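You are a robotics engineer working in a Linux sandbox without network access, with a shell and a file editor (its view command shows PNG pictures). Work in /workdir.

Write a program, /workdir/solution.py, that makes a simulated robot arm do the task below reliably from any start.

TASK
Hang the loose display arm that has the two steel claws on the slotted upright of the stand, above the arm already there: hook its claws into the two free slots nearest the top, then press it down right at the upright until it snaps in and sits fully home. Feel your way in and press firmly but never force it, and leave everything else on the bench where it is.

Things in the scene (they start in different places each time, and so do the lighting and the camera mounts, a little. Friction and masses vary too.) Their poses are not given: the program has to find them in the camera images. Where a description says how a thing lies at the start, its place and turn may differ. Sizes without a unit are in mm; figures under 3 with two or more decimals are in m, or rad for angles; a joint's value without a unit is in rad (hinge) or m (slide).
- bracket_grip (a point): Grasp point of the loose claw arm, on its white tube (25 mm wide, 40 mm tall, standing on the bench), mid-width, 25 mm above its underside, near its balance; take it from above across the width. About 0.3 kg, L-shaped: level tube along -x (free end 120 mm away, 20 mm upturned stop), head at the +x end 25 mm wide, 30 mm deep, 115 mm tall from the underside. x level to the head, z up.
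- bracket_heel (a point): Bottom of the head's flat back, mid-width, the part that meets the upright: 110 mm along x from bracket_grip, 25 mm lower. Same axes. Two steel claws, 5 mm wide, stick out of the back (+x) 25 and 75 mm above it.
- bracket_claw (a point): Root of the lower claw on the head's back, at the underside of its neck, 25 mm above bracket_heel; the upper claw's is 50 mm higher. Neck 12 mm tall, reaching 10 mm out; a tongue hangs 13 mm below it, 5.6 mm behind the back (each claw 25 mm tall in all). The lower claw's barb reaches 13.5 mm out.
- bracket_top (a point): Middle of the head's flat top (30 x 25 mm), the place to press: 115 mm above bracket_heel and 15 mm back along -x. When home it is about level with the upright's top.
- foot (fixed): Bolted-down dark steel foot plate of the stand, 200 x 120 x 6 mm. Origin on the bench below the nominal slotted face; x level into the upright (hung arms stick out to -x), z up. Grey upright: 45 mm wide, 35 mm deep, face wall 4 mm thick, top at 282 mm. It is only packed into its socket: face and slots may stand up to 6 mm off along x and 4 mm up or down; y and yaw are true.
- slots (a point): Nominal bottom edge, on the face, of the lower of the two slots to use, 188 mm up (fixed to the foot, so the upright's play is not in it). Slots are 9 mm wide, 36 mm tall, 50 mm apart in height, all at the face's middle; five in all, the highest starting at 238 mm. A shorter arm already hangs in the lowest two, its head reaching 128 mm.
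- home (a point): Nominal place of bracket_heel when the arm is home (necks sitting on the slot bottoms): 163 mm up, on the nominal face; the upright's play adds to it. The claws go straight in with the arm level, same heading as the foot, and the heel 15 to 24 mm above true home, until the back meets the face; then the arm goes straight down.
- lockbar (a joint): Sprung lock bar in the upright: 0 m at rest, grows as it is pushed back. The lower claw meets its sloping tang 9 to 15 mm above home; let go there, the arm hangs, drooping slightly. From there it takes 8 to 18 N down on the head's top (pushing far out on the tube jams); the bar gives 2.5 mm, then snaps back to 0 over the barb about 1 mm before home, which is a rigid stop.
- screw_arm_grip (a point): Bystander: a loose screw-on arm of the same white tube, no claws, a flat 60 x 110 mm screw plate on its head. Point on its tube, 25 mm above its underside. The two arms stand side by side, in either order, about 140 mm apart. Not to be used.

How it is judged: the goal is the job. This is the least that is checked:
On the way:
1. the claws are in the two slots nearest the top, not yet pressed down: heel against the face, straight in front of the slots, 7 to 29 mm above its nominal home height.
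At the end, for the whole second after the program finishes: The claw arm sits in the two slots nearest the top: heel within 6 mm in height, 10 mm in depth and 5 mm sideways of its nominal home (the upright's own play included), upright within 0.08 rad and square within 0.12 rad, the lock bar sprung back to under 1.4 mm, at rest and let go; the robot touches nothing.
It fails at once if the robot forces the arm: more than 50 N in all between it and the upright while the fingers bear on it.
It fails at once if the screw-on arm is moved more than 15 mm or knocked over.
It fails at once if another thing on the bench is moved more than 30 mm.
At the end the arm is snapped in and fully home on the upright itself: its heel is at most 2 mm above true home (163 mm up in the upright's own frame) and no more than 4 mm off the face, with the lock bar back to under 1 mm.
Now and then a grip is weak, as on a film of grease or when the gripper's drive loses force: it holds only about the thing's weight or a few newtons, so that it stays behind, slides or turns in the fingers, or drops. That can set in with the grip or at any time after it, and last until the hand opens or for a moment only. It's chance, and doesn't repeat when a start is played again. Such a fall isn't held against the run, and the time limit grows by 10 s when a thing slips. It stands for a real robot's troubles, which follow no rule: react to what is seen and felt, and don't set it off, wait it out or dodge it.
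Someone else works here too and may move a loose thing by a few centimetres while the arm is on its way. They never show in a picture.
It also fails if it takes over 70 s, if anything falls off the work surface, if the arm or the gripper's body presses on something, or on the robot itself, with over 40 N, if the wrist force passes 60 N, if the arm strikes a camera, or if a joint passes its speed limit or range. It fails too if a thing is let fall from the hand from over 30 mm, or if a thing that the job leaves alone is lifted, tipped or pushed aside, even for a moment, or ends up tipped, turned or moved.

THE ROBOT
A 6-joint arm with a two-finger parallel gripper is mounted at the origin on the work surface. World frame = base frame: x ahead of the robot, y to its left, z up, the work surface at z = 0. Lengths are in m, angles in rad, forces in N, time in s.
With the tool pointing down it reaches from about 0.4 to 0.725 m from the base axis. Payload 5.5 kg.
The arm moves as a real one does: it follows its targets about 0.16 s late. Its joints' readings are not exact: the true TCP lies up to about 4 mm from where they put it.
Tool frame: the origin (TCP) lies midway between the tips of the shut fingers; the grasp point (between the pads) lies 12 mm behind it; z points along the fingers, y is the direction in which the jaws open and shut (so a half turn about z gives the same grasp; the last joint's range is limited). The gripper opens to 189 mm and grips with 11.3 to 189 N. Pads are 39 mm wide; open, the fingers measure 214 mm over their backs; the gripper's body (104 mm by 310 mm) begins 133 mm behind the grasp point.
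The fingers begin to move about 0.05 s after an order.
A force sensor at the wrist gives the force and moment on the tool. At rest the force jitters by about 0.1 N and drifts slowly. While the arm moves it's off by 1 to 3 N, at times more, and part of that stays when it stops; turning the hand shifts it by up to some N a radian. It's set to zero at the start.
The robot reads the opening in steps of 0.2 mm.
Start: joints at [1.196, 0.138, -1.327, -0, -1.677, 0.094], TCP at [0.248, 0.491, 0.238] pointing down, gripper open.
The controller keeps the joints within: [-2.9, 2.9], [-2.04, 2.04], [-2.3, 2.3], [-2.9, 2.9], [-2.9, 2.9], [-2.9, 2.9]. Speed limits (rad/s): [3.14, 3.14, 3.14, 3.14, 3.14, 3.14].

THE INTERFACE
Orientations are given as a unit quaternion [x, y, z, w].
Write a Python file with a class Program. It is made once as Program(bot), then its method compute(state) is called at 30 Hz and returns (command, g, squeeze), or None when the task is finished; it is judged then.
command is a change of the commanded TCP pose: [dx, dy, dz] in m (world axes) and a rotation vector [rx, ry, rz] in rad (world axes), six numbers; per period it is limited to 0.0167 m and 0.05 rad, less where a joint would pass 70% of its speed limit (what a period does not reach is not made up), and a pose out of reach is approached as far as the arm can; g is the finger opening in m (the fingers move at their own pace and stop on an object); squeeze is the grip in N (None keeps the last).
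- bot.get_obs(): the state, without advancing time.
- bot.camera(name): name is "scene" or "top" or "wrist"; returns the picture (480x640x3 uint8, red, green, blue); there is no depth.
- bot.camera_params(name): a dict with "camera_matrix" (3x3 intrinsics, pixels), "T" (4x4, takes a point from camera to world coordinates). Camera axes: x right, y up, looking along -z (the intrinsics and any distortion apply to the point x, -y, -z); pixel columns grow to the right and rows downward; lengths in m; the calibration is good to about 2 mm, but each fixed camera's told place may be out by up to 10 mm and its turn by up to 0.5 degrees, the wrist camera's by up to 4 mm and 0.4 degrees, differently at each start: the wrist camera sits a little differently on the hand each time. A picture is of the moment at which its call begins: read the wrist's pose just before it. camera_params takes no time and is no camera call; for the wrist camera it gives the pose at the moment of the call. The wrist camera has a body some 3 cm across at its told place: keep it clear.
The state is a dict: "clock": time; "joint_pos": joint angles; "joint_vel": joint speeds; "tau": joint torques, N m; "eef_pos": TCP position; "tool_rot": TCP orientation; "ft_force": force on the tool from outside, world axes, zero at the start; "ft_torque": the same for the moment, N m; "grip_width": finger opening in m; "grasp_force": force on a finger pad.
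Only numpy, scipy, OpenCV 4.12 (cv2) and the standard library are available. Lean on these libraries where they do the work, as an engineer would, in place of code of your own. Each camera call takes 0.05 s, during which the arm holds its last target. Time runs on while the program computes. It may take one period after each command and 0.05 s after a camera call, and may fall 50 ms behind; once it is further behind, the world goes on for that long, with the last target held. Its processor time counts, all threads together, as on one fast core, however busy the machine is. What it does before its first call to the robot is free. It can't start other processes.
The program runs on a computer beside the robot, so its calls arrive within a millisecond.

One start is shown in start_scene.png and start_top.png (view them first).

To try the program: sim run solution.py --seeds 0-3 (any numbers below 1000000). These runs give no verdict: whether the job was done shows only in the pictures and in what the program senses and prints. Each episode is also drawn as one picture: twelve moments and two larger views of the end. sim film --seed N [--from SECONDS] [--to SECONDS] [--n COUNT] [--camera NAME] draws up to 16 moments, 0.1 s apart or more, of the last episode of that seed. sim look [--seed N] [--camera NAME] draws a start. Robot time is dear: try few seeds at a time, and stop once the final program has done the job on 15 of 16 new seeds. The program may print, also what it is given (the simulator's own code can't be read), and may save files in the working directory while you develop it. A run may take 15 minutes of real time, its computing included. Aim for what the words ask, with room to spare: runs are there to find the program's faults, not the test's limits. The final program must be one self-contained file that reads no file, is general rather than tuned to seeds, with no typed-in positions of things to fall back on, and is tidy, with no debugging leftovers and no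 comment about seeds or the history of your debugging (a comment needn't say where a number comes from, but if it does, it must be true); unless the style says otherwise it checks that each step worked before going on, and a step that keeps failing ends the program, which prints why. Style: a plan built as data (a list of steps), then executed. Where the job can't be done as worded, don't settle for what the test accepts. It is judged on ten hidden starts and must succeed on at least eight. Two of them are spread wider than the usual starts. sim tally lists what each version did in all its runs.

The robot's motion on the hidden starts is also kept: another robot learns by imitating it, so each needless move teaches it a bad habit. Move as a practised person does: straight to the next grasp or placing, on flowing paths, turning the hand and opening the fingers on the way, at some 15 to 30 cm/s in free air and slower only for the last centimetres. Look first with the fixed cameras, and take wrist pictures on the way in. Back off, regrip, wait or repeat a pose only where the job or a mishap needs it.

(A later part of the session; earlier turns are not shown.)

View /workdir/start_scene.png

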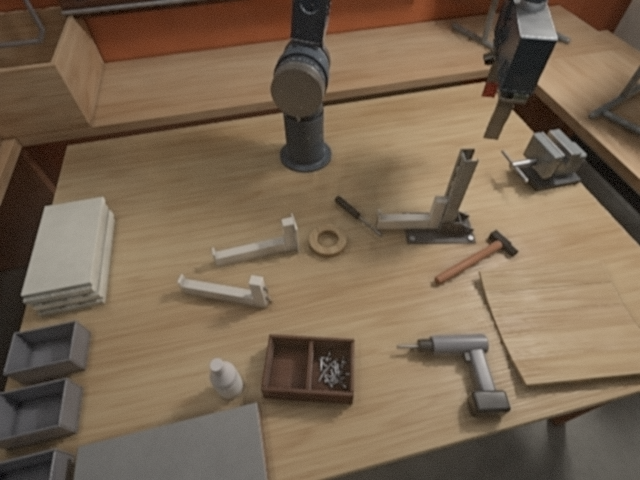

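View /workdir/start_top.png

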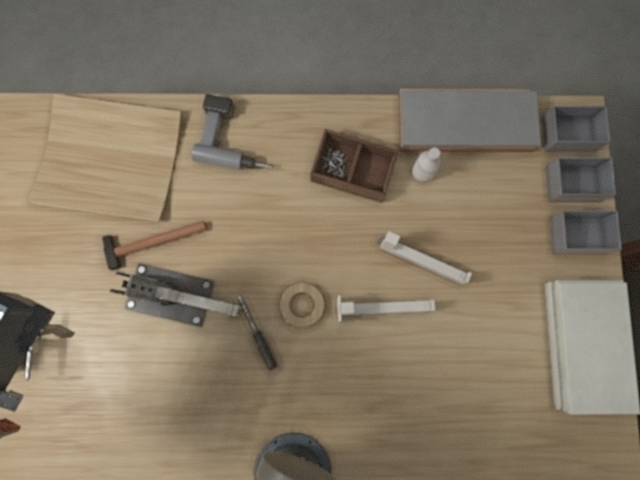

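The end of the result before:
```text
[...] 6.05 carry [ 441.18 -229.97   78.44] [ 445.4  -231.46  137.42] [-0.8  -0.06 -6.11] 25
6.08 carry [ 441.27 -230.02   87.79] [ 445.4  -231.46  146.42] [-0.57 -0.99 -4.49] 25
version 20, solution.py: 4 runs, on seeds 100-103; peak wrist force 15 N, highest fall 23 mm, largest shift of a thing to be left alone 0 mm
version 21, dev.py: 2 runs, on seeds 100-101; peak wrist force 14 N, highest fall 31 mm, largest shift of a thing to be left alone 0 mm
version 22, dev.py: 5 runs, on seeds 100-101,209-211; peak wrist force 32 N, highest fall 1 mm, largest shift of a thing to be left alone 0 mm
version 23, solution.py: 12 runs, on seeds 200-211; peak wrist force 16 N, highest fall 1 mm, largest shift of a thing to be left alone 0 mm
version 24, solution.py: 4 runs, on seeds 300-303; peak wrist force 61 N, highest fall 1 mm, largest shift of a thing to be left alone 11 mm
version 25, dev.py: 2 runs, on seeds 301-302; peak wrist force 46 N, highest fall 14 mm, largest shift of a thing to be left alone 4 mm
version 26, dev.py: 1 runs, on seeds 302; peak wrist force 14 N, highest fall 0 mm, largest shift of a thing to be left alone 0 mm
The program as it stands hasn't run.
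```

```bash
cd /workdir && cat vis.py act.py | diff - solution.py && awk 'length>120' solution.py; wc -l solution.py; sim run solution.py --seeds 400-403
```

```text
1288 solution.py
seed 400: ran (15.62 s, 0.19 s of it while the program computed)
  peaks (forces smoothed over 0.04 s; joint_speed as a share of its limit): {'wrist_N': 15.53, 'joint_speed': 0.32}
  printed:
    The claw arm is snapped in and home.
seed 401: ran (18.71 s, 0.17 s of it while the program computed)
  peaks (forces smoothed over 0.04 s; joint_speed as a share of its limit): {'wrist_N': 13.06, 'joint_speed': 0.37}; upsets: ['bracket was moved 19 mm at 4.1 s']
  printed:
    6.0 s, step 'carry': the grip has lost force.
    The claw arm is snapped in and home.
seed 402: ran (14.91 s, 0.23 s of it while the program computed)
  peaks (forces smoothed over 0.04 s; joint_speed as a share of its limit): {'wrist_N': 15.62, 'joint_speed': 0.52}; upsets: ['bracket was moved 20 mm at 3.3 s']
  printed:
    The claw arm is snapped in and home.
seed 403: ran (16.44 s, 0.24 s of it while the program computed)
  peaks (forces smoothed over 0.04 s; joint_speed as a share of its limit): {'wrist_N': 13.6, 'joint_speed': 0.5}; upsets: ['bracket was moved 28 mm at 3.9 s']
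  printed:
    The claw arm is snapped in and home.
seed 400 drawn, picture: /workdir/pics/film_76_400.png
seed 401 drawn, picture: /workdir/pics/film_76_401.png
seed 402 drawn, picture: /workdir/pics/film_76_402.png
seed 403 drawn, picture: /workdir/pics/film_76_403.png
4 run
```

View /workdir/pics/film_76_401.png

```bash
cd /workdir && cat act.py
```

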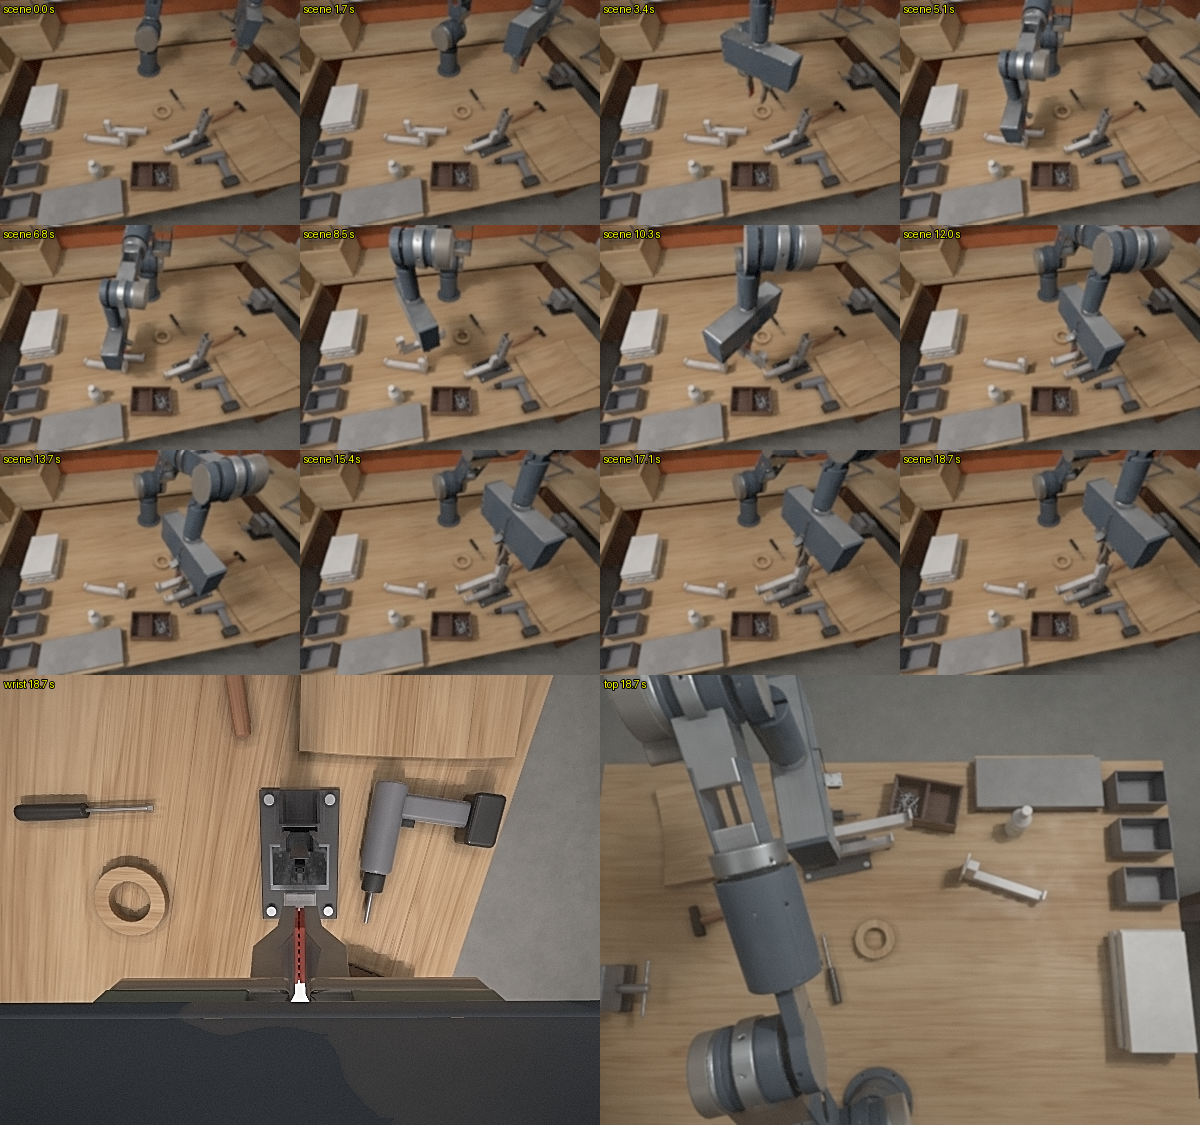

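```text


# ------------------------------------------------------------------------------ motion

PERIOD = 1 / 30
CRUISE = 0.27           # m/s in free air
ACCELERATION = 0.7
LEVER = 0.22            # m of travel that take as long as a turn of 1 rad
WRIST_RANGE = 2.8       # usable range of the last joint, either way
INNER_RADIUS = 0.42     # paths keep this far from the base axis

# The robot's geometry, as its joint and pose readings give it.
SHOULDER, UPPER_ARM, FOREARM, HAND_LENGTH = 0.2933, 0.3725, 0.4994, 0.4765
AXES = np.array([(0, 0, 1), (0, 1, 0), (0, -1, 0), (0, 0, 1), (0, -1, 0), (0, 0, 1)])
LINKS = np.array([(0, 0, SHOULDER), (0, 0, UPPER_ARM), (0, 0.0124, FOREARM), (0, 0, 0),
                  (0, -0.0638, 0), (0, 0, HAND_LENGTH)])
SIDE_OFFSET = -LINKS[:, 1].sum()
# The elbow stays bent, and the gripper's body stays off the forearm.
JOINT_RANGE = np.array([(-2.85, 2.85), (-2.0, 2.0), (-2.25, -0.1), (-2.85, 2.85), (-2.2, -0.2), (-2.87, 2.87)]).T
JOINT_STEP = 0.065      # per period; the controller would drop what is over 0.073


def pose_matrix(pose):
    """A hand pose is (x, y, z, yaw, pitch, roll): angles unwrapped, all zero with the fingers down."""
    return frame(pose[:3], pose[3], pose[4], pose[5] + np.pi)


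def pose_vector(T, near_yaw):
    yaw, pitch, roll = Rotation.from_matrix(T[:3, :3] * [1, -1, -1]).as_euler("ZYX")
    return np.r_[T[:3, 3], near_yaw + wrap(yaw - near_yaw), pitch, roll]


def span(change):
    """Length of a change of pose, with turning counted as travel."""
    return max(norm(change[:3]), LEVER * norm(change[3:]))


def shifted(pose, offset):
    return pose + np.r_[offset, 0, 0, 0]


def last_joint(position, yaw):
    """The last joint's angle with the fingers down."""
    return np.arctan2(position[1], position[0]) + np.arcsin(SIDE_OFFSET / norm(position[:2])) - yaw


def forward(joints):
    """The tool's pose and its Jacobian."""
    T, axes, pivots = np.eye(4), [], []
    for angle, axis, link in zip(joints, AXES, LINKS):
        axes.append(T[:3, :3] @ axis)
        pivots.append(T[:3, 3])
        T = T @ nudge((0, 0, 0), angle * axis) @ nudge(link)
    return T * [-1, -1, 1, 1], np.hstack([np.cross(axes, T[:3, 3] - pivots), axes]).T


def difference(T, origin):
    return np.r_[(T - origin)[:3, 3], Rotation.from_matrix(T[:3, :3] @ origin[:3, :3].T).as_rotvec()]


def joint_angles(tool):
    """Approximate joint angles for a tool pose, or None if it is near a limit or a singularity."""
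    wrist = apply(tool, (0, 0, -HAND_LENGTH))
    out, up = np.sqrt(max(wrist[:2] @ wrist[:2] - SIDE_OFFSET ** 2, 0)), wrist[2] - SHOULDER
    elbow = np.arccos(np.clip((out ** 2 + up ** 2 - UPPER_ARM ** 2 - FOREARM ** 2) / (2 * UPPER_ARM * FOREARM), -1, 1))
    base = np.arctan2(wrist[1], wrist[0]) + np.arctan2(SIDE_OFFSET, out)
    lean = np.arctan2(out, up) - np.arctan2(FOREARM * np.sin(elbow), UPPER_ARM + FOREARM * np.cos(elbow))
    at_wrist = frame(yaw=base, pitch=lean + elbow)[:3, :3].T @ tool[:3, :3]
    twist, bend, spin = Rotation.from_matrix(at_wrist).as_euler("ZYZ")
    joints = np.array([base, lean, -elbow, twist, -bend, wrap(spin - np.pi)])
    margin = np.minimum(joints - JOINT_RANGE[0], JOINT_RANGE[1] - joints).min()
    return joints if margin > 0.15 and abs(twist) < 1.5 else None


class Hand:
    """The commanded pose and opening, the latest readings, and smooth ways of moving."""

    def __init__(self, state):
        self.forces, self.tare = deque(maxlen=6), np.zeros(3)
        self.state = state
        self.read(state)
        self.target = pose_vector(self.reading, heading(self.reading))
        self.joints, self.velocity = np.array(state["joint_pos"]), np.zeros(6)    # as commanded
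        self.opening, self.squeeze = state["grip_width"], 100.0

    @staticmethod
    def matrix(state):
        return nudge(state["eef_pos"], Rotation.from_quat(state["tool_rot"]).as_rotvec())

    def read(self, state):
        self.dt = np.clip(state["clock"] - self.state["clock"], PERIOD, 2 * PERIOD)
        self.state, self.clock, self.reading = state, state["clock"], self.matrix(state)
        self.forces.append(np.array(state["ft_force"]))

    @property
    def pose(self):
        return pose_vector(self.reading, self.target[3])

    @property
    def force(self):
        return self.forces[-1] - self.tare

    def zero_force(self):
        self.tare = np.mean(self.forces, axis=0)

    def command(self):
        """The next change of pose.  It is kept to what the joints can do, because the controller
        does not make up for what it has to drop."""
        sent, jacobian = forward(self.joints)
        change = difference(pose_matrix(self.target), sent)
        change /= max(1.0, norm(change[:3]) / 0.012, norm(change[3:]) / 0.044)
        step = lsq_linear(jacobian, change, JOINT_RANGE - self.joints, method="bvls").x
        self.joints = self.joints + step / max(1.0, abs(step).max() / JOINT_STEP)
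        return difference(forward(self.joints)[0], sent), self.opening, self.squeeze

    def drive(self, velocity):
        change = velocity - self.velocity
        self.velocity = self.velocity + change * min(1.0, 1.5 * ACCELERATION * self.dt / (span(change) + 1e-9))
        self.target = self.target + self.velocity * self.dt

    def travel(self, route, speed=CRUISE, end_speed=0.0):
        """Flow through the (pose, blend radius) pairs of route(), which may change on the way."""
        index = 0
        while True:
            poses, radii = zip(*route())
            while span(poses[index] - self.target) < radii[index]:
                index += 1
                if index == len(poses):
                    return
            ahead = poses[index] - self.target
            left = span(ahead) + sum(span(b - a) for a, b in zip(poses[index:], poses[index + 1:]))
            direction = ahead / (span(ahead) + 1e-9)
            outward = unit(self.target[:2])
            if norm(self.target[:2]) < min(INNER_RADIUS, norm(poses[index][:2])):
                direction[:2] -= outward * min(0.0, direction[:2] @ outward)
            self.drive(direction * min(speed, np.sqrt(ACCELERATION * left + end_speed ** 2), end_speed + 7 * left))
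            yield

    def creep(self, velocity):
        """One period of slow, straight motion."""
        self.velocity = np.r_[velocity, 0, 0, 0]
        self.target = self.target + self.velocity * PERIOD

    def hold(self):
        """Stop where the hand is now, instead of letting it catch up with its target."""
        self.target[:3], self.velocity = self.pose[:3], np.zeros(6)

    def wait(self, condition, seconds):
        """Keep the target until the condition holds; returns whether it did in time."""
        self.velocity, end = np.zeros(6), self.clock + seconds
        while not condition() and self.clock < end:
            yield
        return condition()

    def settle(self, tolerance):
        return self.wait(lambda: span(self.pose - self.target) < tolerance, 0.6)


# ------------------------------------------------------------------------------- steps

OPEN, SNUG = 0.058, 0.036   # openings: on the way, and around the tube
TUBE_WIDTH = 0.025
SQUEEZE = 100.0
GRASP = frame((0, 0, 0.013), roll=np.pi)    # the tool in the arm's frame
HEEL = np.array([0.110, 0, 0])
HEAD_HEIGHT, HEAD_DEPTH, UPPER_TONGUE = 0.115, 0.03, 0.065
ENDS = np.array([(0.095, 0, HEAD_HEIGHT), (-0.117, 0, 0.06)])   # the tops of the head and of the stop
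END_PLAY = (4, 2)       # pixels by which they may seem to move while the arm is firmly held
HOME = 0.163            # height of the heel at home, in the upright's frame
ENTRY = HOME + 0.018    # and while the claws go in
STANDOFF = 0.06         # gap between heel and face where the carrying ends
CLEARANCE = 0.0005      # and while the arm goes down; the tongues allow 1.6 mm
FEEL_FOR_FACE = -0.008  # a gap to aim at that ends in a touch
PROBES = [(0, 0), (0, 5), (3, 0), (-3, 0), (0, -5), (6, 0), (-6, 0)]    # tries for the slots: mm sideways, up
PRESS_SETBACK = 0.0255  # puts the fingertips on the head, 6 mm short of the upright
FIRM_PRESS = 21.0       # N; the lock bar takes 18 at most
FINGERTIP = (0, 0, -0.0023)     # where the shut fingers touch, in the tool frame
OVER_CLUTTER = 0.165    # clears the things on the bench
OVER_STAND = 0.33
# Points that stand for the gripper's body and the camera, and for the ground that the arm stands on.
BODY = np.array([*product((-52, 0, 52), range(-155, 156, 31), (-145, -200)), (99, 0, -231), (84, 0, -260)]) * MM
FOOTPRINT = np.array([*product(range(-130, 131, 20), (-25, 0, 25), [10])]) * MM


class Failed(Exception):
    """A step did not work; the argument says why."""


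class Slipped(Failed):
    """The arm is still between the fingers, but badly held."""


class Lost(Failed):
    """The arm is not where it should be."""


def stands(arm):
    return arm[2, 2] > 0.7


def head_grasp(arm, tilt, half_turns):
    """The tool in the frame of a lying arm: across the head's depth, leaning out over its top."""
    side = np.sign(arm[2, 1])
    z = -np.array([0, side * np.cos(tilt), np.sin(tilt)])
    y = np.array([(-1) ** half_turns, 0, 0])
    grasp = nudge((0.095, side * (0.02 * np.sin(tilt) - 0.008), 0.11))
    grasp[:3, :3] = np.column_stack([np.cross(y, z), y, z])
    return grasp


class Job:
    """The steps of the plan.  Each is a generator that yields once a period and raises Failed if it
    does not work.  It may return the name of a step to take instead of the planned one."""

    def __init__(self, bot, hand):
        self.bot, self.hand = bot, hand
        self.eye = None     # what the wrist camera does meanwhile: a generator too
        self.lookout = hand.target.copy()   # here the robot hides nothing from the fixed cameras
        self.belief = self.screw_arm = None
        self.stand_sightings, self.arm_seen = 0, False
        self.grasp = self.grasp_yaw = self.hang_yaw = None      # the chosen grasp, and the hand's turn with it
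        self.spot = self.spot_yaw = None                        # where a fallen arm is to be stood up
        self.picked_at = self.rest = None                       # the hand and the arm when the fingers closed
        self.first_sight = None                                 # the held arm's ends in its first picture
        self.slip = None                                        # what has gone wrong with this grip
        self.probe, self.face_gap = 0, CLEARANCE                # the try for the slots, and the gap aimed at
        self.touched_face = False

    # -- looking

    def picture(self, name):
        state, params = self.bot.get_obs(), self.bot.camera_params(name)
        if name != "wrist":
            return View(self.bot.camera(name), params)
        twist = forward(state["joint_pos"])[1] @ state["joint_vel"]
        return View(self.bot.camera(name), params, Hand.matrix(state), state["grip_width"], twist)

    def would_show(self, points):
        """Which of some world points a wrist picture taken now would have in its frame."""
        params = self.bot.camera_params("wrist")
        x, y, z = apply(np.linalg.inv(params["T"]), points).T
        u, v, w = np.array(params["camera_matrix"]) @ [x, -y, -z]
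        return (u > 10 * w) & (u < 630 * w) & (v > 5 * w) & (v < View.CLEAR_ROWS * w)

    def watch(self, look, interval):
        """Call look() again and again, with a pause after each picture that it takes."""
        while True:
            start = self.hand.clock
            looked = yield from look()
            yield
            while looked and self.hand.clock < start + interval:
                yield

    def look_on_the_way(self):
        belief = self.belief
        if self.stand_sightings < 5 and self.would_show(apply(belief.foot(), [(0, 0, 0), (0.015, 0, 0.28)])).all():
            yield from self.look_at_stand(self.picture("wrist"))
        elif self.would_show(apply(belief.arm(), [(x, 0, 0.04) for x in (-0.11, -0.05, 0.05, 0.11)])).sum() >= 2:
            yield from self.look_at_loose_arm(self.picture("wrist"))
        else:
            return False
        return True

    def look_at_stand(self, view):
        belief, reaches = self.belief, (5, 3, 2, 2)
        if not self.stand_sightings:
            score, pose = match_near(view, STAND, belief.foot(), camera=belief.camera(view))
            if score < 0.3:
                return
            belief.stand_guess, reaches = pose, (9, 6, 3, 2, 2)
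            yield
        fit = yield from belief.fit(view, ("foot", "upright"), reaches)
        if len(fit.found) == 2 and min(fit.found.values()) > GOOD_FIT:
            belief.accept(fit)
            belief.measure_lag(view)
            self.stand_sightings += 1

    def look_at_loose_arm(self, view):
        """Follow the arm on the bench; someone may have moved it since the last picture."""
        belief, share = self.belief, 0.0
        if self.arm_seen:
            fit = yield from belief.fit(view, ("arm",))
            share = fit.found.get("arm", 1)
            belief.accept(fit)
            if share > SURE_FIT:
                return
            self.arm_seen = share > NO_FIT
            yield
        score, pose = match_near(view, CLAW_ARM, belief.arm(), 0.07, 0.4, 0.004, belief.camera(view))
        yield
        sigma = Belief.STANDING if stands(pose) else Belief.LYING
        if score > Overhead.UNSEEN + 0.03 and (yield from belief.refit_arm(view, pose, sigma, share)):
            self.arm_seen = True

    def look_at_held_arm(self):
        """Follow the stand, and the arm in the fingers: it has slipped if it has moved in the picture."""
        belief, view = self.belief, self.picture("wrist")
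        belief.P[Belief.ARM, Belief.ARM] += np.diag(np.square([3e-4, 0, 1e-4, 0, 1e-3, 0]))
        fit = yield from belief.fit(view, ("arm", "foot", "upright"))
        share = fit.found.get("arm", 0)
        if share > GOOD_FIT:
            belief.accept(fit)
            ends = view.pixels(apply(belief.layout(view, belief.x)["arm"], ENDS))
            if self.first_sight is None:
                self.first_sight = ends
            if (norm(ends - self.first_sight, axis=1) > END_PLAY)[view.shows(ends)].any():
                self.slip = "the arm has crept in the fingers"
        elif share < NO_FIT and not self.arm_seen:
            self.slip = "the arm has shifted in the fingers"
        self.arm_seen = share >= NO_FIT
        return view

    # -- poses and checks

    def hand_pose(self, tool, near_yaw):
        return pose_vector(self.belief.reading(tool), near_yaw)

    def over_grasp(self, height):
        return shifted(self.hand_pose(self.belief.arm() @ self.grasp, self.grasp_yaw), height * UP)

    def heel_at(self, gap, height):
        """The hand's pose that puts the heel before the slots.  The way in is a slight, sinking swing
        about the wrist that ends level at the face.  No joint then has to reverse for the way down,
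        which would make it stick and throw the arm some millimetres off its line."""
< truncated lines 325-449 >
...idth) > 0.003:
            raise Failed("the fingers have no firm hold")

    def grip(self):
        hand = self.hand
        yield from self.close_on(TUBE_WIDTH, SQUEEZE)
        self.picked_at, self.rest = hand.target.copy(), self.belief.arm()
        self.belief.take_arm(hand.reading)
        self.first_sight = self.slip = None
        self.probe, self.face_gap = 0, CLEARANCE

    def carry(self):
        hand = self.hand
        lifted = shifted(hand.target, (ENTRY - 0.005) * UP)

        def route():
            return [(lifted, 0.05), (self.heel_at(0.12, ENTRY), 0.05), (self.heel_at(STANDOFF, ENTRY), 0.005)]

        self.eye = self.watch(self.look_at_held_arm, 0.3)
        for _ in hand.travel(route, end_speed=0.08):
            self.check_hold()
            yield

    def insert(self):
        """Slide the claws into the slots until the head's back is at the face, by sight or by touch."""
        hand, inward = self.hand, self.belief.foot()[:3, 0]
        aim, deadline = STANDOFF, hand.clock + 5
        self.eye, hand.velocity = self.watch(self.look_at_held_arm, 0.3), np.zeros(6)
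        while True:
            gap, _ = self.heel()
            if gap > 0.018:
                self.check_hold()
                hand.zero_force()
            else:       # once the claws are at the slots, a slipping arm is safest there
                self.feel_grip()
                self.eye = None
                self.touched_face = -hand.force @ inward > 2.2
                if self.touched_face:
                    self.face_gap = gap + 0.3 * MM
                    break
                if gap < self.face_gap + 0.6 * MM:
                    break
            if hand.clock > deadline:
                raise Failed("the hand does not get to the face")
            speed = np.interp(aim, (0.013, 0.022, STANDOFF), (0.012, 0.04, 0.09))
            aim = max(aim - speed * hand.dt, self.face_gap)
            hand.target = self.heel_at(aim, ENTRY)
            yield
        if gap > 0.006:
            hand.hold()
            self.probe, self.face_gap = (self.probe + 1) % len(PROBES), FEEL_FOR_FACE
            raise Failed("the claws have met the face beside the slots")

    def back_off(self):
        """Draw the claws out at the height at which they go in, unless they prove to be hooked."""
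        hand, inward = self.hand, self.belief.foot()[:3, 0]
        gap, _ = self.heel()
        if gap < 0.006:
            for _ in hand.travel(lambda: [(self.heel_at(max(gap, 0.001), ENTRY + 0.002), 0.001)], speed=0.025):
                if hand.force[2] < -8:
                    hand.hold()
                    break
                yield
            yield from hand.settle(0.002)
            while self.heel()[0] < gap + 0.005:
                if hand.force @ inward > 8:
                    hand.hold()
                    return "let go"
                hand.creep(-0.01 * inward)
                yield
        drawn = shifted(hand.target, -max(0.0, 0.025 - self.heel()[0]) * inward)
        self.eye = self.watch(self.look_at_held_arm, 0.3)
        for _ in hand.travel(lambda: [(drawn, 0.005), (self.heel_at(STANDOFF, ENTRY), 0.003)], speed=0.08):
            self.feel_grip()
            yield
        self.check_hold()

    def lower(self):
        """Go down along the face until the tongues are behind it and the lock bar takes the weight."""
        hand, belief = self.hand, self.belief
        inward = belief.foot()[:3, 0]
        aim, deadline = ENTRY, hand.clock + 3
        while True:
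            self.feel_grip()
            _, height = self.heel()
            borne = hand.force[2] - 0.5 * abs(hand.force @ inward) > 7      # by more than the face's friction
            if height < HOME + 0.0095 or (borne and self.touched_face and height < HOME + 0.016):
                break
            if borne or norm(hand.force) > 28 or hand.clock > deadline:
                hand.hold()
                self.face_gap = FEEL_FOR_FACE
                raise Failed("the arm catches on the way down")
            aim = max(aim - 0.016 * PERIOD, height - 0.008)
            hand.target = self.heel_at(self.face_gap, aim)
            yield
        hand.hold()
        view = yield from self.look_at_held_arm()
        seen = self.arm_seen
        if not seen:
            self.slip = "the arm has shifted in the fingers"
            seen = yield from belief.refit_arm(view, belief.arm(), Belief.SLIPPED)
        x, _, z = self.in_upright(apply(belief.arm(), HEEL + UPPER_TONGUE * UP))
        too_high = z - UPPER_TONGUE > HOME + 0.016 + PROBES[self.probe][1] * MM
        if not seen or too_high or -x > self.face_gap + 0.0025:
            self.face_gap = FEEL_FOR_FACE
            raise Failed("the picture does not show the arm hooked in")

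    def let_go(self):
        """Open, rise over the head, and shut the fingers there."""
        hand, upright = self.hand, self.belief.upright()
        _, height = self.heel()
        hand.opening = 0.045
        if not (yield from hand.wait(lambda: hand.state["grip_width"] > TUBE_WIDTH + 0.005, 1.0)):
            raise Failed("the fingers do not open")
        self.belief.leave_arm(upright @ nudge(height * UP - HEEL))
        top = height + HEAD_HEIGHT
        tool = upright @ nudge((-PRESS_SETBACK, 0, top + 0.008)) @ nudge(-self.grasp[:3, 3]) @ self.grasp
        lean = np.clip((norm(tool[:2, 3]) - 0.70) / 0.45, 0, 0.08)      # for reach, if the stand is far out
        tool[:3, :3] = nudge((0, 0, 0), lean * unit(np.cross(tool[:3, 3], UP)))[:3, :3] @ tool[:3, :3]
        over = self.hand_pose(tool, self.hang_yaw)
        corner = over + 0.5 * (hand.target - over)
        corner[2] = over[2] + 0.014
        for _ in hand.travel(lambda: [(corner, 0.03), (over, 0.002)], end_speed=0.02):
            if self.in_upright((0, 0, 0))[2] > top + 0.002:
                hand.opening = 0.0
            yield
        hand.target, hand.opening = over, 0.0
        if not (yield from hand.wait(lambda: hand.state["grip_width"] < 0.012, 0.8)):
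            raise Failed("the fingers do not shut over the head")

    def press(self):
        """Press on the head until it has snapped past the lock bar and stands on the rigid stop."""
        hand, resistance = self.hand, 0.0
        while True:
            left = self.in_upright(FINGERTIP)[2] - HEAD_HEIGHT - HOME - PROBES[self.probe][1] * MM / 2
            if left > 0.016 and resistance < 3:
                hand.zero_force()
            force, limit = hand.force[2], FIRM_PRESS
            if left > 0.002:
                resistance = max(resistance, force)
            else:       # the stop shows as a force well above the lock bar's
                limit = np.clip(resistance + 6, 11, FIRM_PRESS)
            if force > limit:
                break
            if left < -0.007:
                raise Lost("the arm is not on the upright")
            hand.creep(-UP * (0.025 if left > 0.016 else 0.011 if force < 8 else 0.006))
            yield
        hand.hold()
        if left > 0.0035:
            raise Failed(f"the arm stops {left / MM:.0f} mm above home")

    def ease_off(self):
        clear = shifted(self.hand.target, 0.016 * UP)
        yield from self.hand.travel(lambda: [(clear, 0.001)], speed=0.05)
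        yield from self.hand.settle(0.003)

    def withdraw(self):
        clear = shifted(self.hand.target, 0.03 * UP)
        yield from self.hand.travel(lambda: [(clear, 0.002)])
        yield from self.hand.settle(0.004)

    def put_down(self):
        """Take a badly held arm back to where it stood, and let the bench level it in a light grip."""
        hand, way = self.hand, []
        if norm((hand.target - self.picked_at)[:2]) > 0.03:
            way = [(shifted(self.picked_at, max(hand.target[2], ENTRY + 0.03) * UP), 0.04)]
            if self.heel()[0] < 0.1:
                way.insert(0, (self.heel_at(0.12, ENTRY), 0.04))
        low = shifted(self.picked_at, min(0.032, hand.target[2] - self.picked_at[2]) * UP)
        for _ in hand.travel(lambda: way + [(low, 0.003)], speed=0.22, end_speed=0.016):
            self.feel_grip()
            yield
        hand.tare = np.zeros(3)
        while hand.force[2] < 10 and hand.pose[2] > self.picked_at[2] + 0.001:
            self.feel_grip()
            if hand.force[2] > 3:
                hand.squeeze = 15.0
            hand.creep(-0.016 * UP)
            yield
        hand.hold()
        self.belief.leave_arm(self.rest)

    def open_hand(self):
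        self.hand.opening = OPEN
        if not (yield from self.hand.wait(lambda: self.hand.state["grip_width"] > OPEN - 0.008, 1.0)):
            raise Failed("the fingers do not open")

    def search(self):
        """Find the arm again: right below if it merely stayed behind, otherwise with the fixed cameras."""
        hand, belief = self.hand, self.belief
        hand.opening, self.arm_seen = max(hand.opening, OPEN), False
        if belief.held and norm((hand.pose - self.picked_at)[:2]) < 0.02:
            belief.leave_arm(self.rest)
            stop = np.r_[self.picked_at[:2], max(hand.target[2], 0.08), self.picked_at[3:]]
            yield from hand.travel(lambda: [(stop, 0.003)])
            yield from hand.settle(0.005)
            yield from self.look_at_loose_arm(self.picture("wrist"))
            if self.arm_seen:
                return
        risen = np.r_[limited(hand.target[:2], 0.69), OVER_STAND, hand.target[3], 0, 0]
        aside = np.r_[self.lookout[:2], OVER_STAND, self.lookout[3:]]
        lifted = shifted(hand.target, max(0.0, 0.2 - hand.target[2]) * UP)
        yield from hand.travel(lambda: [(lifted, 0.03), (risen, 0.03), (aside, 0.02)])
        yield from hand.settle(0.03)
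        views = [self.picture("top"), self.picture("scene")]
        score, arm = find_fallen_arm(views, belief.foot(), self.screw_arm)
        if score < 1.0:
            raise Failed("the claw arm is not on the bench")
        belief.leave_arm(arm)
        if not stands(arm):
            self.plan_righting(Clutter(views[0], belief.foot(), arm))
            return "reach for head"

    def plan_righting(self, clutter):
        """Choose a grasp on the lying arm's head, and a free place to stand it, that the robot can do."""
        arm = self.belief.arm()
        spots = [frame((r * np.cos(a), r * np.sin(a), 0), yaw) for r, a, yaw in
                 product(np.arange(0.46, 0.67, 0.04), np.arange(-0.9, 0.3, 0.1), ALL_TURNS[::3])]
        spots.sort(key=lambda spot: norm((spot - arm)[:3, 3]) + 0.15 * abs(wrap(heading(spot) - heading(arm))))
        spots = [spot for spot in spots if clutter.clear(apply(spot, FOOTPRINT))]
        for tilt in (0.6, 0.4, 0.2):
            grasps = [head_grasp(arm, tilt, half_turns) for half_turns in (0, 1)]
            grasps = [grasp for grasp in grasps if clutter.clear(apply(arm @ grasp, BODY))]
            for spot, grasp in product(spots, grasps):
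                joints = [joint_angles(nudge(height * UP) @ pose @ grasp)
                          for height, pose in product((0, OVER_CLUTTER), (arm, spot))]
                if all(angles is not None for angles in joints) and clutter.clear(apply(spot @ grasp, BODY)):
                    self.grasp, self.spot = grasp, spot
                    self.grasp_yaw, self.spot_yaw = (angles[0] - angles[5] for angles in joints[:2])
                    return
        raise Failed("the claw arm lies where the hand cannot stand it up")

    def stand_up(self):
        """Take the lying arm by its head, roll it upright in the air and set it down."""
        hand = self.hand
        yield from self.close_on(HEAD_DEPTH, 150.0)
        held = np.linalg.solve(self.belief.arm(), self.belief.tool(hand.reading))
        held[0, 3] = self.grasp[0, 3]
        down = self.hand_pose(self.spot @ held, self.spot_yaw)
        lifted, above = shifted(hand.target, OVER_CLUTTER * UP), shifted(down, OVER_CLUTTER * UP)
        for _ in hand.travel(lambda: [(lifted, 0.04), (above, 0.03), (shifted(down, 0.012 * UP), 0.002)], 0.2):
            if hand.state["grip_width"] < HEAD_DEPTH - 0.01:
                raise Lost("the arm has left the fingers")
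            yield
        yield from hand.settle(0.003)
        hand.zero_force()
        while hand.force[2] < 4 and hand.pose[2] > down[2] - 0.012:
            hand.creep(-0.015 * UP)
            yield
        hand.hold()
        yield from self.open_hand()
        self.belief.leave_arm(self.spot)
        clear = shifted(hand.target, 0.1 * UP)
        yield from hand.travel(lambda: [(clear, 0.03)], end_speed=0.15)


# A step that fails is followed by the next of its remedies; when they are used up the program ends.
Step = namedtuple("Step", "name action then remedies")
MISHAPS = {Lost: "search", Slipped: "put down"}     # these take the remedy's place

PLAN = [
    Step("survey", Job.survey, "reach", ["survey"]),
    Step("reach", Job.reach, "grip", 3 * ["search"]),
    Step("grip", Job.grip, "carry", 3 * ["open"]),
    Step("carry", Job.carry, "insert", 4 * ["put down"]),
    Step("insert", Job.insert, "lower", 8 * ["back off"]),
    Step("lower", Job.lower, "let go", ["back off", "back off", "take out", "back off"]),
    Step("let go", Job.let_go, "press", []),
    Step("press", Job.press, "withdraw", 2 * ["ease off"]),
    Step("withdraw", Job.withdraw, None, []),
    # Only after a mishap:
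    Step("back off", Job.back_off, "insert", 3 * ["put down"]),
    Step("take out", Job.back_off, "put down", ["put down"]),
    Step("ease off", Job.ease_off, "press", []),
    Step("put down", Job.put_down, "open", 2 * ["search"]),
    Step("open", Job.open_hand, "reach", []),
    Step("search", Job.search, "reach", ["search"]),
    Step("reach for head", Job.reach, "stand up", ["search"]),
    Step("stand up", Job.stand_up, "reach", 2 * ["search"]),
]


class Program:
    def __init__(self, bot):
        self.hand = Hand(bot.get_obs())
        self.job = Job(bot, self.hand)
        self.run = self.execute(PLAN)

    def execute(self, plan):
        steps, failures = {step.name: step for step in plan}, Counter()
        self.step = plan[0]
        while self.step:
            step, self.job.eye = self.step, None
            try:
                detour = yield from step.action(self.job)
                self.step = steps.get(detour or step.then)
            except Failed as reason:
                print(f"{self.hand.clock:.1f} s, step '{step.name}': {reason}.")
                if failures[step.name] == len(step.remedies):
                    print("Giving up.")
                    return
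                self.step = steps[MISHAPS.get(type(reason), step.remedies[failures[step.name]])]
                failures[step.name] += 1
        print("The claw arm is snapped in and home.")

    def compute(self, state):
        self.hand.read(state)
        if self.job.eye:
            next(self.job.eye)
        try:
            next(self.run)
        except StopIteration:
            return None
        return self.hand.command()
```

```bash
cd /workdir && sim run solution.py --seeds 404-407
```

```text
seed 404: ran (15.68 s, 0.2 s of it while the program computed)
  peaks (forces smoothed over 0.04 s; joint_speed as a share of its limit): {'wrist_N': 15.96, 'joint_speed': 0.55}; upsets: ['bracket was moved 27 mm at 3.5 s']
  printed:
    The claw arm is snapped in and home.
seed 405: ran (17.6 s, 0.18 s of it while the program computed)
  peaks (forces smoothed over 0.04 s; joint_speed as a share of its limit): {'wrist_N': 14.07, 'joint_speed': 0.27}
  printed:
    The claw arm is snapped in and home.
seed 406: ran (15.12 s, 0.22 s of it while the program computed)
  peaks (forces smoothed over 0.04 s; joint_speed as a share of its limit): {'wrist_N': 14.67, 'joint_speed': 0.23}
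  printed:
    The claw arm is snapped in and home.
seed 407: ran (15.93 s, 0.12 s of it while the program computed)
  peaks (forces smoothed over 0.04 s; joint_speed as a share of its limit): {'wrist_N': 14.91, 'joint_speed': 0.22}
  printed:
    The claw arm is snapped in and home.
seed 404 drawn, picture: /workdir/pics/film_80_404.png
seed 405 drawn, picture: /workdir/pics/film_80_405.png
seed 406 drawn, picture: /workdir/pics/film_80_406.png
seed 407 drawn, picture: /workdir/pics/film_80_407.png
4 run
```

```bash
cd /workdir && sim run solution.py --seeds 408-411
```

```text
seed 408: ran (17.12 s, 0.34 s of it while the program computed)
  peaks (forces smoothed over 0.04 s; joint_speed as a share of its limit): {'wrist_N': 12.44, 'joint_speed': 0.36}; upsets: ['bracket was moved 26 mm at 3.9 s']
  printed:
    The claw arm is snapped in and home.
seed 409: ran (15.66 s, 0.23 s of it while the program computed)
  peaks (forces smoothed over 0.04 s; joint_speed as a share of its limit): {'wrist_N': 13.21, 'joint_speed': 0.2}
  printed:
    The claw arm is snapped in and home.
seed 410: ran (16.58 s, 0.18 s of it while the program computed)
  peaks (forces smoothed over 0.04 s; joint_speed as a share of its limit): {'wrist_N': 14.4, 'joint_speed': 0.4}
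  printed:
    The claw arm is snapped in and home.
seed 411: ran (16.4 s, 0.48 s of it while the program computed)
  peaks (forces smoothed over 0.04 s; joint_speed as a share of its limit): {'wrist_N': 14.44, 'joint_speed': 0.4}; upsets: ['bracket was moved 29 mm at 4.3 s']
  printed:
    The claw arm is snapped in and home.
seed 408 drawn, picture: /workdir/pics/film_84_408.png
seed 409 drawn, picture: /workdir/pics/film_84_409.png
seed 410 drawn, picture: /workdir/pics/film_84_410.png
seed 411 drawn, picture: /workdir/pics/film_84_411.png
4 run
```

```bash
cd /workdir && sim run solution.py --seeds 412-415; sim tally | tail -40
```

```text
seed 412: ran (16.03 s, 0.13 s of it while the program computed)
  peaks (forces smoothed over 0.04 s; joint_speed as a share of its limit): {'wrist_N': 17.12, 'joint_speed': 0.58}
  printed:
    The claw arm is snapped in and home.
seed 413: ran (15.72 s, 0.17 s of it while the program computed)
  peaks (forces smoothed over 0.04 s; joint_speed as a share of its limit): {'wrist_N': 16.14, 'joint_speed': 0.6}; upsets: ['bracket was moved 29 mm at 3.7 s']
  printed:
    The claw arm is snapped in and home.
seed 414: ran (16.33 s, 0.18 s of it while the program computed)
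  peaks (forces smoothed over 0.04 s; joint_speed as a share of its limit): {'wrist_N': 15.97, 'joint_speed': 0.22}
  printed:
    The claw arm is snapped in and home.
seed 415: ran (16.0 s, 0.27 s of it while the program computed)
  peaks (forces smoothed over 0.04 s; joint_speed as a share of its limit): {'wrist_N': 15.09, 'joint_speed': 0.28}
  printed:
    The claw arm is snapped in and home.
seed 412 drawn, picture: /workdir/pics/film_88_412.png
seed 413 drawn, picture: /workdir/pics/film_88_413.png
seed 414 drawn, picture: /workdir/pics/film_88_414.png
seed 415 drawn, picture: /workdir/pics/film_88_415.png
4 run
versions 1-15: 38 runs
version 16, dev.py: 1 runs, on seeds 2; peak wrist force 15 N, highest fall 61 mm, largest shift of a thing to be left alone 0 mm
version 17, dev.py: 1 runs, on seeds 2; peak wrist force 13 N, highest fall 0 mm, largest shift of a thing to be left alone 0 mm
version 18, dev.py: 1 runs, on seeds 1; peak wrist force 18 N, highest fall 0 mm, largest shift of a thing to be left alone 0 mm
version 19, dev.py: 1 runs, on seeds 9; peak wrist force 19 N, highest fall 2 mm, largest shift of a thing to be left alone 0 mm
version 20, solution.py: 4 runs, on seeds 100-103; peak wrist force 15 N, highest fall 23 mm, largest shift of a thing to be left alone 0 mm
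version 21, dev.py: 2 runs, on seeds 100-101; peak wrist force 14 N, highest fall 31 mm, largest shift of a thing to be left alone 0 mm
version 22, dev.py: 5 runs, on seeds 100-101,209-211; peak wrist force 32 N, highest fall 1 mm, largest shift of a thing to be left alone 0 mm
version 23, solution.py: 12 runs, on seeds 200-211; peak wrist force 16 N, highest fall 1 mm, largest shift of a thing to be left alone 0 mm
version 24, solution.py: 4 runs, on seeds 300-303; peak wrist force 61 N, highest fall 1 mm, largest shift of a thing to be left alone 11 mm
version 25, dev.py: 2 runs, on seeds 301-302; peak wrist force 46 N, highest fall 14 mm, largest shift of a thing to be left alone 4 mm
version 26, dev.py: 1 runs, on seeds 302; peak wrist force 14 N, highest fall 0 mm, largest shift of a thing to be left alone 0 mm
version 27, solution.py as it stands: 16 runs, on seeds 400-415; peak wrist force 17 N, highest fall 1 mm, largest shift of a thing to be left alone 9 mm
```

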